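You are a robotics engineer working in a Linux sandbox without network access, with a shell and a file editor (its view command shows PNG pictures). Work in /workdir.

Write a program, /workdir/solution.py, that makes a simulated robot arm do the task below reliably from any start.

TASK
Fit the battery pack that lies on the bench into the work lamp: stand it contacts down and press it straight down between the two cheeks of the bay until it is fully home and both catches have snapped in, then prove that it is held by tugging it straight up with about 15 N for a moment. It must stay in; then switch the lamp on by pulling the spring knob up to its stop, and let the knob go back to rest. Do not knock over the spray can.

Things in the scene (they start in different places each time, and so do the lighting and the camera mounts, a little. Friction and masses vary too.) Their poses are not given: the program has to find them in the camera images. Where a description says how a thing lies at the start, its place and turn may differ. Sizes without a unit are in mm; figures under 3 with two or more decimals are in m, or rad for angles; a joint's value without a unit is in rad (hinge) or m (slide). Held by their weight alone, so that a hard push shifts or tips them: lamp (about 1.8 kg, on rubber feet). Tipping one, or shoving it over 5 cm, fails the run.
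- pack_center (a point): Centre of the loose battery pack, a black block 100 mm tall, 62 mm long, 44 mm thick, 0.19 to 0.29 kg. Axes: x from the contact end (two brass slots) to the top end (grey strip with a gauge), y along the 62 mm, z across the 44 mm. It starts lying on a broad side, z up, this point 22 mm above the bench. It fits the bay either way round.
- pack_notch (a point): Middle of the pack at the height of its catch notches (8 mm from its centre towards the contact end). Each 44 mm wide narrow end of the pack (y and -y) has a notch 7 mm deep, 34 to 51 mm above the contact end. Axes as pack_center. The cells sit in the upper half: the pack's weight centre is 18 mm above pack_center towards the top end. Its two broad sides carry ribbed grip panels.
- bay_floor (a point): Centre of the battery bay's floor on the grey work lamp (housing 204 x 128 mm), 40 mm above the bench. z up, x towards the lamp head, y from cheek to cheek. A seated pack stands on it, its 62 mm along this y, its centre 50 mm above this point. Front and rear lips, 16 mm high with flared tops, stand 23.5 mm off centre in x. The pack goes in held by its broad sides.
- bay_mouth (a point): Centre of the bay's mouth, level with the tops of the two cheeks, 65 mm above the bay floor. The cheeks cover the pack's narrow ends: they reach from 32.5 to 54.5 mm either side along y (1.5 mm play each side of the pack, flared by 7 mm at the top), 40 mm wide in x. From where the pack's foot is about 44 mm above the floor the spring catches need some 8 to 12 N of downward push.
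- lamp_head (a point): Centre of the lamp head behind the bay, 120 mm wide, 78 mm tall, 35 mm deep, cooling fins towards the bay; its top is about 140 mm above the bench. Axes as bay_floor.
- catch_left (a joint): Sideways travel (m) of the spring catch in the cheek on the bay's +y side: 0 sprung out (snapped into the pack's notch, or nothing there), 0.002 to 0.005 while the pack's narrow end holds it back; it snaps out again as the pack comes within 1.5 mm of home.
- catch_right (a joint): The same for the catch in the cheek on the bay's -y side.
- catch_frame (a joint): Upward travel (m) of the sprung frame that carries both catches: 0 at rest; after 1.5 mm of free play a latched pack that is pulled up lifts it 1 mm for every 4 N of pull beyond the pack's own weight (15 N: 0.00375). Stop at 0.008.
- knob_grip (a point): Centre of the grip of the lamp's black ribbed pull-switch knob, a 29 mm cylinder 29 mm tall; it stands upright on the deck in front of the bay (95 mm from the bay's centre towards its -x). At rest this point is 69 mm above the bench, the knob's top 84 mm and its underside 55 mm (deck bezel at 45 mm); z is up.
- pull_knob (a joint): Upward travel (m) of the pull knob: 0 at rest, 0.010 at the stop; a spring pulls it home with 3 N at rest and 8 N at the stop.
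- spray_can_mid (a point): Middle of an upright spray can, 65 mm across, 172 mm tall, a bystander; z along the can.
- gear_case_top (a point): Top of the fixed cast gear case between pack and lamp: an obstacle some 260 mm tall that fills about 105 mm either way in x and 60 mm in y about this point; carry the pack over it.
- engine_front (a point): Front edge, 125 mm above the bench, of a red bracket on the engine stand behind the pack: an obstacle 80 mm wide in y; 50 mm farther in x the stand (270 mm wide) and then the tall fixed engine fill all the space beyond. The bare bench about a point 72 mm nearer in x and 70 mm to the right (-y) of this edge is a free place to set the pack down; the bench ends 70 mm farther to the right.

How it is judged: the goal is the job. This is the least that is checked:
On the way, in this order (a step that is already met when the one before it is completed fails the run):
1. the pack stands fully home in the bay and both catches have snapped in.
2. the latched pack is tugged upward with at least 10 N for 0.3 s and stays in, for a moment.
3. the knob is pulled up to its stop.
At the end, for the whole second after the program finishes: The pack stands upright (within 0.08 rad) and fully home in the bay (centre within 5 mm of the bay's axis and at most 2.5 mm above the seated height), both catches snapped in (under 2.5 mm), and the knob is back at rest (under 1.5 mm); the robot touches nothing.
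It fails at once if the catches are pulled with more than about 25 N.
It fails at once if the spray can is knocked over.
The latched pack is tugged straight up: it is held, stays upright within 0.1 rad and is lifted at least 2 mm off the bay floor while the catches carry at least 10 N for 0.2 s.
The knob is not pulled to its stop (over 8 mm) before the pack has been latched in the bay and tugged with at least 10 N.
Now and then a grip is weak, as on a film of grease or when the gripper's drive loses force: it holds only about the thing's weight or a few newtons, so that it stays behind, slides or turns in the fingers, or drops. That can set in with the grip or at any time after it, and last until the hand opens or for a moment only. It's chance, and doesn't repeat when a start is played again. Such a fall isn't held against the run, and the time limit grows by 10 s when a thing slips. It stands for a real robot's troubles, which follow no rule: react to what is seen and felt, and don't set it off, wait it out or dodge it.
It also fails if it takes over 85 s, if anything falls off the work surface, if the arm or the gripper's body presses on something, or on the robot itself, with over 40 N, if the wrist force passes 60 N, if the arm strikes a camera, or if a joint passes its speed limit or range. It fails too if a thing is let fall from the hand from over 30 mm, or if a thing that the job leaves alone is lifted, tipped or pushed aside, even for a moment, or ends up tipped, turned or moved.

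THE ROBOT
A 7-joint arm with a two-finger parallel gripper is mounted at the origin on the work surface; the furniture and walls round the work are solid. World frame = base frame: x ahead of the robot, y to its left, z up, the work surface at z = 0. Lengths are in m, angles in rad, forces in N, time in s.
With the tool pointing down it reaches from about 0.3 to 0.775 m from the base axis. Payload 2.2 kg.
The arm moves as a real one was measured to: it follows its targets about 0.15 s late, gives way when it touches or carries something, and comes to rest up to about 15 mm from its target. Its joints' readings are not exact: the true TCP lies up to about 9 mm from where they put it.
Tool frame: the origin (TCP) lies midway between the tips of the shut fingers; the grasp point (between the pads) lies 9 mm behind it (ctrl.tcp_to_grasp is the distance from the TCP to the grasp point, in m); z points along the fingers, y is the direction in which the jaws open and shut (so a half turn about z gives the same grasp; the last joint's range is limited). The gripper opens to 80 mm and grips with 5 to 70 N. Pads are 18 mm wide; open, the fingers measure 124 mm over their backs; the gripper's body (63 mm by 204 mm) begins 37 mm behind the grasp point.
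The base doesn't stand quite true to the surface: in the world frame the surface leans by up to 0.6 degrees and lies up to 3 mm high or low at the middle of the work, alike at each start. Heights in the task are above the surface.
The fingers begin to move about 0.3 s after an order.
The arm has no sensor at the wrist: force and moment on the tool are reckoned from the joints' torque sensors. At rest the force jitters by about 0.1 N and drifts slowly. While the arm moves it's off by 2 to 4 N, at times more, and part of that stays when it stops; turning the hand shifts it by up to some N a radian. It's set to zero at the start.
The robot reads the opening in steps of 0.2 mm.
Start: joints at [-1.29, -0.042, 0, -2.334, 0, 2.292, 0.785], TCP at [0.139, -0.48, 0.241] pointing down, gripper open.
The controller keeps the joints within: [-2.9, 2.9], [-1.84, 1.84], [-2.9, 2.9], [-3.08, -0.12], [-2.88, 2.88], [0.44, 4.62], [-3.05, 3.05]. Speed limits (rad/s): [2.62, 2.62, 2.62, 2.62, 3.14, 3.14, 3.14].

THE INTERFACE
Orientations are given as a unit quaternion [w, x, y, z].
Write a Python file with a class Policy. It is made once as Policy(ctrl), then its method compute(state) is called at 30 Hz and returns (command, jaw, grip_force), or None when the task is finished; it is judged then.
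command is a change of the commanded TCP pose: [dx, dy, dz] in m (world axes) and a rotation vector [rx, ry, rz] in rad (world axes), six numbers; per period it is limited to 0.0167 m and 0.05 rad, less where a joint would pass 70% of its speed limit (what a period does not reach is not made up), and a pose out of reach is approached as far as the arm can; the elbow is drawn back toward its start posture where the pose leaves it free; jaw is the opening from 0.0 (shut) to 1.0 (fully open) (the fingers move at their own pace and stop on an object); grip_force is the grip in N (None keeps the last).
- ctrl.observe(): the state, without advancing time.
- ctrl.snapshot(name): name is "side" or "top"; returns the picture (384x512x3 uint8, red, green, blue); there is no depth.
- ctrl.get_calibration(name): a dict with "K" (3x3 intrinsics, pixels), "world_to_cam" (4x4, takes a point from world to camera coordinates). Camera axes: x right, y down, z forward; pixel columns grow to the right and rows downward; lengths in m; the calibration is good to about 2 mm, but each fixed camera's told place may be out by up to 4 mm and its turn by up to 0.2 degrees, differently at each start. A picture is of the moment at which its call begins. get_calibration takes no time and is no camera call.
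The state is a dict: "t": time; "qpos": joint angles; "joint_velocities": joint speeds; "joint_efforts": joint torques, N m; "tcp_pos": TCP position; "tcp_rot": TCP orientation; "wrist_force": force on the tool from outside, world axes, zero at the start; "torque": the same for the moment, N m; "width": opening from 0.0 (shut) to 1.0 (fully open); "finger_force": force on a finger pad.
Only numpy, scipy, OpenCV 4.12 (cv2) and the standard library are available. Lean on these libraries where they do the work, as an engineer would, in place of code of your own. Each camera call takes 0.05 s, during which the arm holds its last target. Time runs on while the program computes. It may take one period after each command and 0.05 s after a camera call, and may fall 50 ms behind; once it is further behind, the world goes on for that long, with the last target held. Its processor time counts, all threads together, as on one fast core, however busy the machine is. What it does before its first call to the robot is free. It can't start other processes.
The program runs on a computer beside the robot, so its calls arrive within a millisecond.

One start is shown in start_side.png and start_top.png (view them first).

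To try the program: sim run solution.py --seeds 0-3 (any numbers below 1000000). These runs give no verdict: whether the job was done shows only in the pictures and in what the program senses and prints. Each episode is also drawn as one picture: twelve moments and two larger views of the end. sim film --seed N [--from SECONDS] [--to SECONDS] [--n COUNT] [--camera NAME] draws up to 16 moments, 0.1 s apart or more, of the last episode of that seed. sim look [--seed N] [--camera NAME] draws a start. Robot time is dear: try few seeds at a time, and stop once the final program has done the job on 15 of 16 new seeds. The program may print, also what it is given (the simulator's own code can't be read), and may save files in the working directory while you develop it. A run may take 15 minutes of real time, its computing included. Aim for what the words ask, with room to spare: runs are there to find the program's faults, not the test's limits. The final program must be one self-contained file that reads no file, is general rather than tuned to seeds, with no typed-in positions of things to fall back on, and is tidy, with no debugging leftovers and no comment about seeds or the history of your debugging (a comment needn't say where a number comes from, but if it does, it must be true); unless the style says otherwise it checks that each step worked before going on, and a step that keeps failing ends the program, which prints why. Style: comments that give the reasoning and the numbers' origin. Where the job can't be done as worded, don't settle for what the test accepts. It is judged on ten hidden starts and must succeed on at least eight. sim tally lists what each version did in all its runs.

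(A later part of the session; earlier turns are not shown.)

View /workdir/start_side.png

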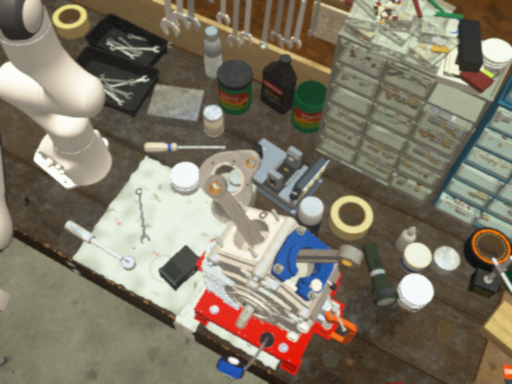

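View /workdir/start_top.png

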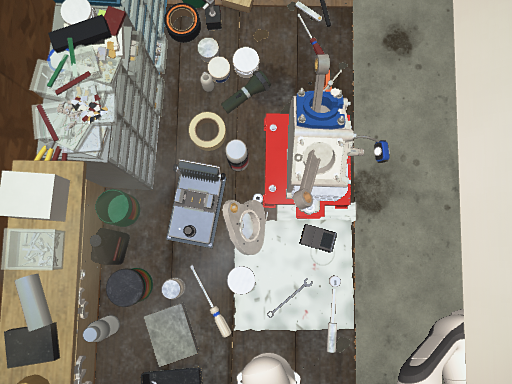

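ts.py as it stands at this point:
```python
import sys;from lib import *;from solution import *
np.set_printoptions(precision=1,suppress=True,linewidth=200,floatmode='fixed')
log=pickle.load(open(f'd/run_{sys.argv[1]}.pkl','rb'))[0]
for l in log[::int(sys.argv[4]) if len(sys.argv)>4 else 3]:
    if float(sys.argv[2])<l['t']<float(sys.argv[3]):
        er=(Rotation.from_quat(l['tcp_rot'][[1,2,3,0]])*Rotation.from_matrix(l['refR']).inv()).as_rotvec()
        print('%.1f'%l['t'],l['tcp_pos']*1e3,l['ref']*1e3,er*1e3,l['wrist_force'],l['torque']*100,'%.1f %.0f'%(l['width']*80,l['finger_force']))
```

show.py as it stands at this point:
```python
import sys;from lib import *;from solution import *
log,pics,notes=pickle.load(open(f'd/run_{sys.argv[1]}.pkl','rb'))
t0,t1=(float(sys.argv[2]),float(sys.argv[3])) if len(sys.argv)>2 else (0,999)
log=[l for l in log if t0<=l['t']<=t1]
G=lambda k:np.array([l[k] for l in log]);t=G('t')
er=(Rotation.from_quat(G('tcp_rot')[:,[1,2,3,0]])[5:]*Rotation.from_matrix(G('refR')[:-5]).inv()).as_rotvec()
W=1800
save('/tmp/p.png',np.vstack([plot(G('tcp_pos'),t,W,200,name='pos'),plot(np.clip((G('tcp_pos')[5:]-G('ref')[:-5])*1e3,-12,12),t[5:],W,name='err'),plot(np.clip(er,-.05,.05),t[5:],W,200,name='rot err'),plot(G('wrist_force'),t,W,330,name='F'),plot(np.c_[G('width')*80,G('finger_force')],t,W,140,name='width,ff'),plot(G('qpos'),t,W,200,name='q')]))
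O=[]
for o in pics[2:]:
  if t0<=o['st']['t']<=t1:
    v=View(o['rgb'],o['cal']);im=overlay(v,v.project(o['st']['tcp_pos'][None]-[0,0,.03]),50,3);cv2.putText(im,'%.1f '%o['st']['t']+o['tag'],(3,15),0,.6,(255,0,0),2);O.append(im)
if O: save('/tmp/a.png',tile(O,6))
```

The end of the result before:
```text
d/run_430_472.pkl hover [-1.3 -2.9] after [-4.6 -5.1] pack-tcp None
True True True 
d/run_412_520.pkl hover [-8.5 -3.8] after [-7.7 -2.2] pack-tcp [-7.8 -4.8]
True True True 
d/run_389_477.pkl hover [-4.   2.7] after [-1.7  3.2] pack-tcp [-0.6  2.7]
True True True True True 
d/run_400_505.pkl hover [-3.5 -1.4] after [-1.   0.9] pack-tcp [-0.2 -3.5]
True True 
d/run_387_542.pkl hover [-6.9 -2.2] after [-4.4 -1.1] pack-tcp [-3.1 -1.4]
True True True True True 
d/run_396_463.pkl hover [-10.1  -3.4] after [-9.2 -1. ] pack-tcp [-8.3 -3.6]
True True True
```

```bash
cd /workdir; cat > fault2.py <<'E'
_Q=Policy
F2={'430_472':(20,(.0045,0)),'412_520':(62,(0,.006)),'400_505':('pinch',(-.005,-.005)),'387_542':(45,(0,.012))}
class Policy(_Q):
    first=True;aim=True;tk=None;pin=True
    def reach_and_grip(s,g,w,see_pads=False):
        lean=F2[s.id][0]
        if s.first and lean!='pinch':
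            pt=g[:3]-.0088*hand_axes(g)[:,2];g=s.grasp_pose(pt+.004*UP*(lean>50),g[5],np.radians(lean),g[5]+np.pi/2)
        s.first=False
        yield from super().reach_and_grip(g,w,see_pads)
    def notch_error(s):
        e=super().notch_error()
        if s.aim and s.arm.position[1]>.1: s.aim=False;e=e-s.lamp_axes@np.r_[F2[s.id][1],0]
        return e
    def fault(s,st,r):
        cmd,jaw,f=r;w=s.arm.held_width or 0
        if F2[s.id][0]=='pinch' and s.pin and abs(w-.062)<.002 and s.arm.position[2]>.06:
            s.was=True;return cmd,.0616/.08,5
        if getattr(s,'was',0) and not w: s.pin=False
        if abs(w-.029)<.001 and s.id in('430_472','412_520'):
            if s.tk is None: s.tk=st['t']
            if .5<st['t']-s.tk<(4 if s.id=='430_472' else 1.1): return cmd,.030/.08,5
        return r
E
cat solution.py dbg_tail.py fault2.py > flt.py; time sim run flt.py --seeds 0,1,2,5 | grep -v notch
```

```text
seed 0: ran (61.24 s, 0.47 s of it while the program computed)
  peaks (forces smoothed over 0.04 s; joint_speed as a share of its limit): {'wrist_N': 19.56, 'joint_speed': 0.71}
  printed:
    id 430_472 pack [ 430. -145.   22.] -116 lamp [472.4 279.1   0. ] -18
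      4.1 s  the hand ran into something
      5.0 see None
      6.6 see (array([ 437.2, -151. ,   22. ]), [[-0.37, 0.93, 0.0], [-0.93, -0.37, 0.0], [-0.0, -0.0, 1.0]])
      twist 5 hand_error [-3.3  0.8 -0. ]
      touch at -1.6
      18.4 see (array([ 381.9, -170.4,   50. ]), [[0.0, -0.9, -0.44], [0.0, 0.44, -0.9], [1.0, 0.0, 0.0]])
      31.2 pressed foot 51.3 vs aim [1.7 0.9]
     31.2 s  the pack stops 51 mm short; swaying it
      35.2 pressed foot 0.0 vs aim [-4.8  1.9]
      38.6 pressed foot 4.0 vs aim [1.1 4.6]
     41.2 s  tug: 16.4 N, lift 5.2 mm
      height in bay 2.8
     50.1 s  knob: 3.5 N, lift 16.2 mm
     57.1 s  knob: 11.0 N, lift 10.5 mm
     59.8 s  done
seed 1: ran (73.48 s, 0.2 s of it while the program computed)
  peaks (forces smoothed over 0.04 s; joint_speed as a share of its limit): {'wrist_N': 23.19, 'joint_speed': 0.63}
  printed:
    id 412_520 pack [ 413. -130.   22.] -120 lamp [520.3 235.8   0. ] -1
      twist 20 hand_error [-2.8  9.6  0. ]
      9.3 s  the pack has turned 20 degrees in the fingers
      touch at 2.8
      12.5 see (array([ 360.5, -158.4,   50. ]), [[0.0, -0.91, -0.42], [0.0, 0.42, -0.91], [1.0, 0.0, 0.0]])
      25.3 pressed foot 51.9 vs aim [ 3.  -3.6]
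     25.3 s  the pack stops 52 mm short; swaying it
      29.5 pressed foot 0.4 vs aim [-1.3  5.4]
      32.8 pressed foot 0.7 vs aim [0.6 1.9]
     35.4 s  tug: 16.1 N, lift 5.3 mm
      height in bay 25.1
     37.9 s  the latch is not proven; gripping anew
      41.7 pressed foot 24.6 vs aim [0.3 0.2]
     41.7 s  the pack stops 25 mm short; swaying it
     47.1 s  tug: 17.1 N, lift 5.1 mm
      height in bay 23.3
     49.4 s  the latch is not proven; gripping anew
      53.2 pressed foot 22.4 vs aim [0.7 0.7]
     53.2 s  the pack stops 22 mm short; swaying it
     58.4 s  tug: 16.2 N, lift 5.2 mm
      height in bay 21.9
     60.7 s  the latch is not proven; gripping anew
      64.6 pressed foot 20.3 vs aim [0.8 0.6]
     64.6 s  the pack stops 20 mm short; swaying it
     69.5 s  tug: 13.7 N, lift 5.2 mm
      height in bay 19.9
     71.9 s  the latch is not proven; gripping anew
    Stopped at 71.9 s: the pack does not latch.
seed 2: ran (47.48 s, 0.1 s of it while the program computed)
  peaks (forces smoothed over 0.04 s; joint_speed as a share of its limit): {'wrist_N': 19.17, 'joint_speed': 0.71}
  printed:
    id 400_505 pack [ 400. -151.   22.] -136 lamp [505.4 215.    0. ] -18
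      twist 5 hand_error [-2.5  2.7 -0. ]
      touch at -6.0
      12.6 see (array([ 376.6, -169.1,   50. ]), [[0.0, -0.91, -0.42], [0.0, 0.42, -0.91], [1.0, 0.0, 0.0]])
      26.8 pressed foot 7.1 vs aim [0.9 3.5]
     26.8 s  the pack stops 7 mm short; swaying it
      28.2 pressed foot 0.1 vs aim [3.9 5.5]
      31.6 pressed foot -0.5 vs aim [-0.3  0.3]
     34.1 s  tug: 15.7 N, lift 5.2 mm
      height in bay 2.3
     43.3 s  knob: 9.3 N, lift 11.4 mm
     46.1 s  done
seed 5: ran (82.8 s, 0.25 s of it while the program computed)
  peaks (forces smoothed over 0.04 s; joint_speed as a share of its limit): {'wrist_N': 21.2, 'joint_speed': 0.71}
  printed:
    id 387_542 pack [ 388. -178.   22.] -152 lamp [542.7 228.6   0. ] -14
      twist 0 hand_error [-5.3  4.9 -0. ]
      touch at -6.7
      12.9 see (array([ 369.5, -168.2,   50. ]), [[0.0, -0.91, -0.41], [0.0, 0.41, -0.91], [1.0, 0.0, 0.0]])
      25.8 pressed foot 59.9 vs aim [2.3 0.7]
     25.8 s  the pack stops 60 mm short; swaying it
     29.2 s  the pack stays on a cheek; lining up again
      33.4 pressed foot 53.4 vs aim [-0.2 -3.8]
     33.4 s  the pack stops 53 mm short; swaying it
      37.9 pressed foot 5.6 vs aim [3.5 5.4]
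      41.1 pressed foot 2.9 vs aim [0.7 4.6]
     43.8 s  tug: 17.0 N, lift 5.3 mm
      height in bay 18.6
     46.3 s  the latch is not proven; gripping anew
      50.4 pressed foot 18.2 vs aim [-0.1  0.1]
     50.4 s  the pack stops 18 mm short; swaying it
     55.5 s  tug: 17.0 N, lift 5.3 mm
      height in bay 19.0
     58.1 s  the latch is not proven; gripping anew
      62.0 pressed foot 19.0 vs aim [-0.   0.3]
     62.0 s  the pack stops 19 mm short; swaying it
     67.1 s  tug: 17.1 N, lift 5.3 mm
      height in bay 19.1
     69.7 s  the latch is not proven; gripping anew
      73.6 pressed foot 19.0 vs aim [-0.3  0.9]
     73.6 s  the pack stops 19 mm short; swaying it
     78.7 s  tug: 17.6 N, lift 5.1 mm
      height in bay 14.6
     81.2 s  the latch is not proven; gripping anew
    Stopped at 81.2 s: the pack does not latch.
seed 0 drawn, picture: /workdir/pics/film_36_0.png
seed 1 drawn, picture: /workdir/pics/film_36_1.png
seed 2 drawn, picture: /workdir/pics/film_36_2.png
seed 5 drawn, picture: /workdir/pics/film_36_5.png
4 run

real	2m37.294s
user	0m0.052s
sys	0m0.000s
```

```bash
cd /workdir; python3 ts.py 412_520 24 36 5 | cut -c1-150;  python3 show.py 387_542 20 90; cp /tmp/a.png /tmp/b.png; python3 show.py 412_520 0 90
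```

View /tmp/a.png

View /tmp/b.png

```text
24.1 [531.2 230.7 185.5] [531.9 231.6 179.1] [-6.3  2.3 -0.1] [-3.3  8.1 -2.8] [16.7 10.7 44.7] 43.3 60
24.3 [530.8 230.8 179.7] [531.9 231.6 173.3] [-6.4  7.8 -2.1] [-3.8  8.8 -0.8] [33.6  5.9 50.9] 43.3 60
24.4 [531.8 231.5 174.3] [531.9 231.6 167.4] [-4.1  6.7 -3.5] [-4.1  9.1 -1.5] [27.7  7.3 53.5] 43.3 60
24.6 [533.0 231.1 169.0] [531.9 231.6 161.6] [-3.4  5.5 -5.6] [-3.4  7.3 -0.3] [-19.1  12.5  46.5] 43.3 60
24.8 [534.5 229.1 165.4] [531.9 231.6 155.8] [-3.8  4.6 -9.4] [-3.5  5.9  2.3] [-61.1  14.0  52.3] 43.3 60
24.9 [535.2 227.7 162.9] [531.9 231.6 149.9] [ -4.4   4.3 -12.0] [-4.8  3.2  8.0] [-89.6  57.8  53.4] 43.3 60
25.1 [535.1 227.8 162.6] [531.9 231.6 145.9] [ -4.4   2.9 -11.6] [-5.9 -0.1 15.6] [-161.8   97.7   57.3] 43.3 60
25.3 [535.0 227.9 162.4] [531.9 231.6 144.6] [ -4.1   1.1 -11.2] [-6.1 -1.4 19.1] [-196.9  103.5   61.9] 43.3 60
25.4 [534.7 227.8 162.3] [531.9 228.5 149.1] [ -3.0  -2.4 -11.0] [-5.6 -1.6 18.8] [-196.5   85.6   59.9] 43.3 60
25.6 [534.7 227.4 162.4] [531.8 224.3 154.1] [-2.2 -4.7 -9.6] [-4.4  2.4 12.8] [-114.8   54.0   53.0] 43.3 60
25.8 [534.9 227.1 162.5] [531.7 223.1 156.7] [-0.9 -5.3 -5.0] [-3.1  4.9  8.5] [-57.4  25.5  43.5] 43.3 60
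25.9 [535.0 226.9 162.5] [531.8 226.0 157.8] [ 1.6 -4.5 -2.3] [-2.4  5.6  6.5] [-52.7   1.4  43.1] 43.3 60
26.1 [534.9 227.4 162.7] [531.9 232.3 158.6] [ 1.9 -4.9 -1.2] [-1.3  3.0  6.0] [-114.6  -27.3   34.6] 43.5 60
26.3 [534.8 228.3 163.0] [532.1 239.0 159.1] [ 1.9 -5.8  0.4] [-1.1 -0.8  6.0] [-230.5  -35.8   39.4] 43.5 60
26.4 [534.3 230.7 163.4] [532.2 242.9 159.0] [ 1.7 -7.0  4.8] [-0.3 -1.6  2.7] [-235.3  -54.8   32.1] 43.5 60
26.6 [531.9 236.9 163.6] [532.1 241.6 157.3] [ 2.0 -7.6 16.2] [-0.7  0.1  1.4] [-195.4  -54.4   33.1] 43.5 60
26.8 [531.8 237.7 163.3] [532.0 235.1 156.7] [ 1.7 -7.4 17.4] [-3.3  0.8  4.8] [-137.0   25.6   42.6] 43.3 60
26.9 [532.1 236.5 162.7] [531.8 226.1 156.2] [ 4.1 -5.1 10.6] [-3.8  4.5  3.5] [-45.0  38.2  43.9] 43.3 60
27.1 [532.5 234.6 161.8] [531.7 219.0 154.6] [ 8.3 -1.4 -1.1] [-2.2  8.6 -1.2] [27.8  3.0 36.3] 43.3 60
27.3 [531.1 231.6 157.1] [531.1 231.6 157.1] [ 7.4  7.9 -9.9] [-2.3 12.3 -0.8] [150.7  -3.2  40.0] 43.3 60
27.4 [530.1 234.3 156.8] [531.1 231.6 151.2] [ 8.0  8.1 -5.7] [-2.6  7.4 -2.8] [ 5.2  5.9 39.5] 43.3 60
27.6 [528.8 235.0 154.2] [531.1 231.6 145.4] [ 5.3 11.9 -3.0] [-3.2  4.0  0.3] [-61.8   1.6  47.4] 43.3 60
27.8 [528.7 235.4 152.6] [531.1 231.6 139.6] [ 5.2 12.3 -2.4] [-3.8  4.0  5.2] [-62.9  27.4  53.2] 43.3 60
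27.9 [529.5 235.4 150.2] [531.1 231.6 133.7] [ 5.6 10.2 -2.4] [-4.1  4.6  6.5] [-68.5  39.1  57.0] 43.3 60
28.1 [530.7 235.1 145.1] [531.1 231.6 128.0] [ 4.7  6.4 -1.1] [-2.0  5.7  1.3] [-28.7   3.9  41.4] 43.3 60
28.3 [530.3 236.0 131.4] [531.1 231.6 122.2] [1.1 8.4 3.8] [-1.7  5.4 -0.9] [-49.4   7.5  40.0] 43.3 60
28.4 [530.8 236.1 123.3] [531.1 231.6 116.4] [-0.2  6.3  5.9] [-2.2  4.2 -0.1] [-49.9  16.0  38.5] 43.3 60
28.6 [531.3 236.2 119.7] [531.1 231.6 110.5] [-0.4  3.9  6.5] [-2.3  4.5  0.3] [-52.0  16.7  41.6] 43.3 60
28.8 [531.2 236.3 114.5] [531.1 231.6 104.7] [-0.8  3.7  6.9] [-3.0  4.6 -0.4] [-58.7  32.7  44.8] 43.3 60
28.9 [531.0 236.5 111.4] [531.1 231.6  98.9] [-1.7  2.3  8.4] [-4.8  5.2  4.7] [-99.3  66.2  40.9] 43.3 60
29.1 [530.9 236.7 111.2] [531.1 231.6  93.6] [-1.7  0.9  7.7] [-6.7  5.0 12.3] [-112.7  124.0   44.6] 43.3 60
29.3 [530.8 236.9 110.9] [531.1 231.6  91.0] [-1.5 -0.2  6.8] [-8.2  4.6 17.4] [-134.4  159.2   49.4] 43.3 60
29.4 [530.7 237.0 110.9] [531.1 231.6  90.0] [-1.6 -0.7  6.2] [-9.0  4.3 19.7] [-140.3  174.5   55.8] 43.3 60
29.6 [530.7 237.0 110.9] [531.1 231.6  95.8] [-1.7 -0.9  5.7] [-9.0  4.3 19.7] [-141.5  176.5   58.0] 43.3 60
29.8 [530.8 237.0 111.0] [531.1 231.6 101.7] [-1.6 -1.2  5.4] [-8.0  4.8 14.3] [-127.4  150.2   62.4] 43.3 60
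29.9 [530.9 237.0 111.2] [531.1 231.6 106.7] [-1.5 -1.5  4.4] [-7.6  5.0  9.5] [-119.0  146.9   60.5] 43.3 60
30.1 [530.9 237.0 111.4] [531.1 231.6 109.9] [-1.3 -1.8  2.6] [-8.3  4.8  6.4] [-113.1  163.6   60.1] 43.3 60
30.3 [531.0 237.1 111.5] [531.1 231.6 111.8] [-1.3 -2.0  2.0] [-8.2  5.0  4.1] [-113.2  162.0   64.3] 43.3 60
30.4 [531.0 237.1 111.6] [531.1 231.6 112.5] [-1.2 -2.0  1.9] [-8.0  5.0  2.9] [-110.6  160.2   64.5] 43.3 60
30.6 [531.0 237.1 111.6] [531.1 231.6 112.5] [-1.2 -2.1  1.8] [-8.1  5.1  2.6] [-112.2  161.8   65.3] 43.3 60
30.8 [531.5 237.5 111.9] [531.1 231.6 112.5] [-0.1 -4.5 -1.4] [-2.1  9.1 -1.7] [13.4 10.9 38.2] 46.7 0
30.9 [532.2 237.9 112.2] [531.1 231.6 112.5] [ 1.3 -7.6 -6.5] [-1.9  8.6 -1.3] [12.3  8.4 35.2] 58.9 0
31.1 [532.3 237.9 112.3] [531.1 231.6 112.5] [ 1.4 -7.8 -6.7] [-1.9  8.6 -1.4] [12.5  9.9 36.7] 59.9 0
31.3 [532.5 238.0 112.5] [531.1 231.6 112.5] [ 1.6 -8.3 -6.7] [-2.2  8.4 -1.2] [11.4 10.2 37.1] 59.9 0
31.4 [532.7 238.1 112.7] [531.1 231.6 112.5] [ 1.8 -8.7 -6.7] [-2.2  8.2 -1.2] [13.8  9.6 37.9] 59.9 0
31.6 [533.0 238.2 112.9] [531.1 231.6 112.5] [ 2.1 -9.2 -6.7] [-2.6  8.1 -1.2] [13.4 11.8 41.5] 53.8 0
31.8 [531.9 239.0 113.3] [531.1 231.6 112.5] [ 0.8 -6.1 -4.8] [-4.4  7.5 -0.9] [-10.8  38.1  48.8] 43.5 60
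31.9 [531.8 239.0 113.3] [531.1 231.6 110.1] [ 0.8 -6.1 -4.8] [-4.2  8.1 -1.7] [ 8.2 38.9 47.3] 43.5 60
32.1 [531.8 239.0 113.2] [531.1 231.6 104.3] [ 0.7 -5.9 -4.8] [-5.0  7.8  1.5] [ 3.0 53.9 47.8] 43.5 60
32.3 [531.7 239.0 113.0] [531.1 231.6  98.5] [ 0.6 -5.6 -4.8] [-6.1  7.1  6.9] [-12.1  81.5  47.7] 43.5 60
32.4 [531.7 238.9 112.8] [531.1 231.6  94.5] [ 0.4 -5.4 -4.8] [-7.4  6.8 12.1] [-18.5 107.3  50.8] 43.5 60
32.6 [531.7 238.9 112.7] [531.1 231.6  92.4] [ 0.4 -5.2 -4.8] [-8.3  6.4 15.1] [-23.8 124.8  50.7] 43.5 60
32.8 [531.6 238.9 112.7] [531.1 231.6  92.7] [ 0.3 -5.2 -4.8] [-8.6  6.3 16.8] [-28.4 133.3  52.0] 43.5 60
32.9 [531.7 238.9 112.7] [531.1 231.6  98.5] [ 0.4 -5.2 -4.8] [-8.9  6.2 16.6] [-29.5 141.7  51.1] 43.5 60
33.1 [531.8 239.0 112.8] [531.1 231.6 104.4] [ 0.5 -5.6 -4.8] [-9.4  6.1 12.8] [-30.0 150.1  57.0] 43.5 60
33.3 [531.9 239.0 113.1] [531.1 231.6 110.2] [ 0.2 -4.9 -4.8] [-7.0  7.0  5.6] [-11.6  88.1  53.9] 43.5 60
33.4 [532.0 239.1 113.3] [531.1 231.6 116.0] [-0.2 -3.9 -4.8] [-5.0  8.1 -1.5] [14.2 39.6 54.3] 43.5 60
33.6 [532.1 239.1 114.0] [531.1 231.6 120.9] [-1.7 -0.7 -4.5] [-5.0  8.1 -5.3] [13.3 28.1 57.6] 43.5 60
33.8 [532.2 239.1 114.8] [531.1 231.6 124.2] [-3.3  2.7 -3.1] [-4.4  7.9 -8.1] [13.7 17.9 50.6] 43.5 60
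33.9 [532.3 239.2 115.2] [531.1 231.6 127.5] [-4.1  4.3 -2.0] [-4.8  7.7 -9.7] [ 5.6 19.1 51.1] 43.5 60
34.1 [532.4 239.2 115.5] [531.1 231.6 130.9] [-4.7  5.6 -1.3] [ -4.7   7.2 -11.1] [-0.4 23.3 44.9] 43.5 60
34.3 [532.5 239.2 115.9] [531.1 231.6 134.2] [-5.2  6.7 -0.9] [ -5.3   7.1 -12.1] [-0.9 33.3 44.3] 43.5 60
34.4 [532.6 239.2 116.4] [531.1 231.6 137.5] [-5.4  7.1 -0.5] [ -5.7   7.0 -13.9] [ 1.1 34.9 44.4] 43.5 60
34.6 [532.7 239.2 117.2] [531.1 231.6 140.5] [-5.2  6.7 -0.2] [ -5.4   7.2 -16.0] [13.4 19.7 45.4] 43.5 60
34.8 [532.9 239.4 117.9] [531.1 231.6 141.9] [-4.4  5.7  0.7] [ -4.5   7.5 -18.6] [16.5 -4.4 46.5] 43.5 60
34.9 [533.0 239.4 118.2] [531.1 231.6 142.5] [-3.8  5.5  1.4] [ -4.0   7.7 -19.5] [ 16.4 -14.1  44.8] 43.5 60
35.1 [533.1 239.4 118.3] [531.1 231.6 142.7] [-3.3  5.5  1.6] [ -4.0   7.7 -19.6] [ 18.0 -17.3  49.3] 43.5 60
35.3 [533.1 239.4 118.4] [531.1 231.6 142.8] [-3.0  5.5  1.6] [ -4.0   7.8 -19.7] [ 17.0 -16.0  49.5] 43.5 60
35.4 [533.1 239.4 118.4] [531.1 231.6 140.5] [-2.7  5.5  1.3] [ -4.2   7.7 -19.7] [ 16.9 -16.7  49.5] 43.5 60
35.6 [533.1 239.4 118.4] [531.1 231.6 134.6] [-2.6  5.6  1.1] [ -4.2   7.7 -19.9] [ 15.5 -15.4  51.0] 43.5 60
35.8 [532.4 239.0 117.8] [531.1 231.6 128.8] [-3.1  7.2  0.7] [ -3.3   8.3 -17.2] [ 31.6 -40.4  50.0] 43.5 60
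35.9 [532.1 238.9 116.7] [531.1 231.6 123.0] [-3.4  8.4  0.6] [ -2.9   8.5 -12.9] [ 38.7 -45.4  52.1] 43.5 60
```

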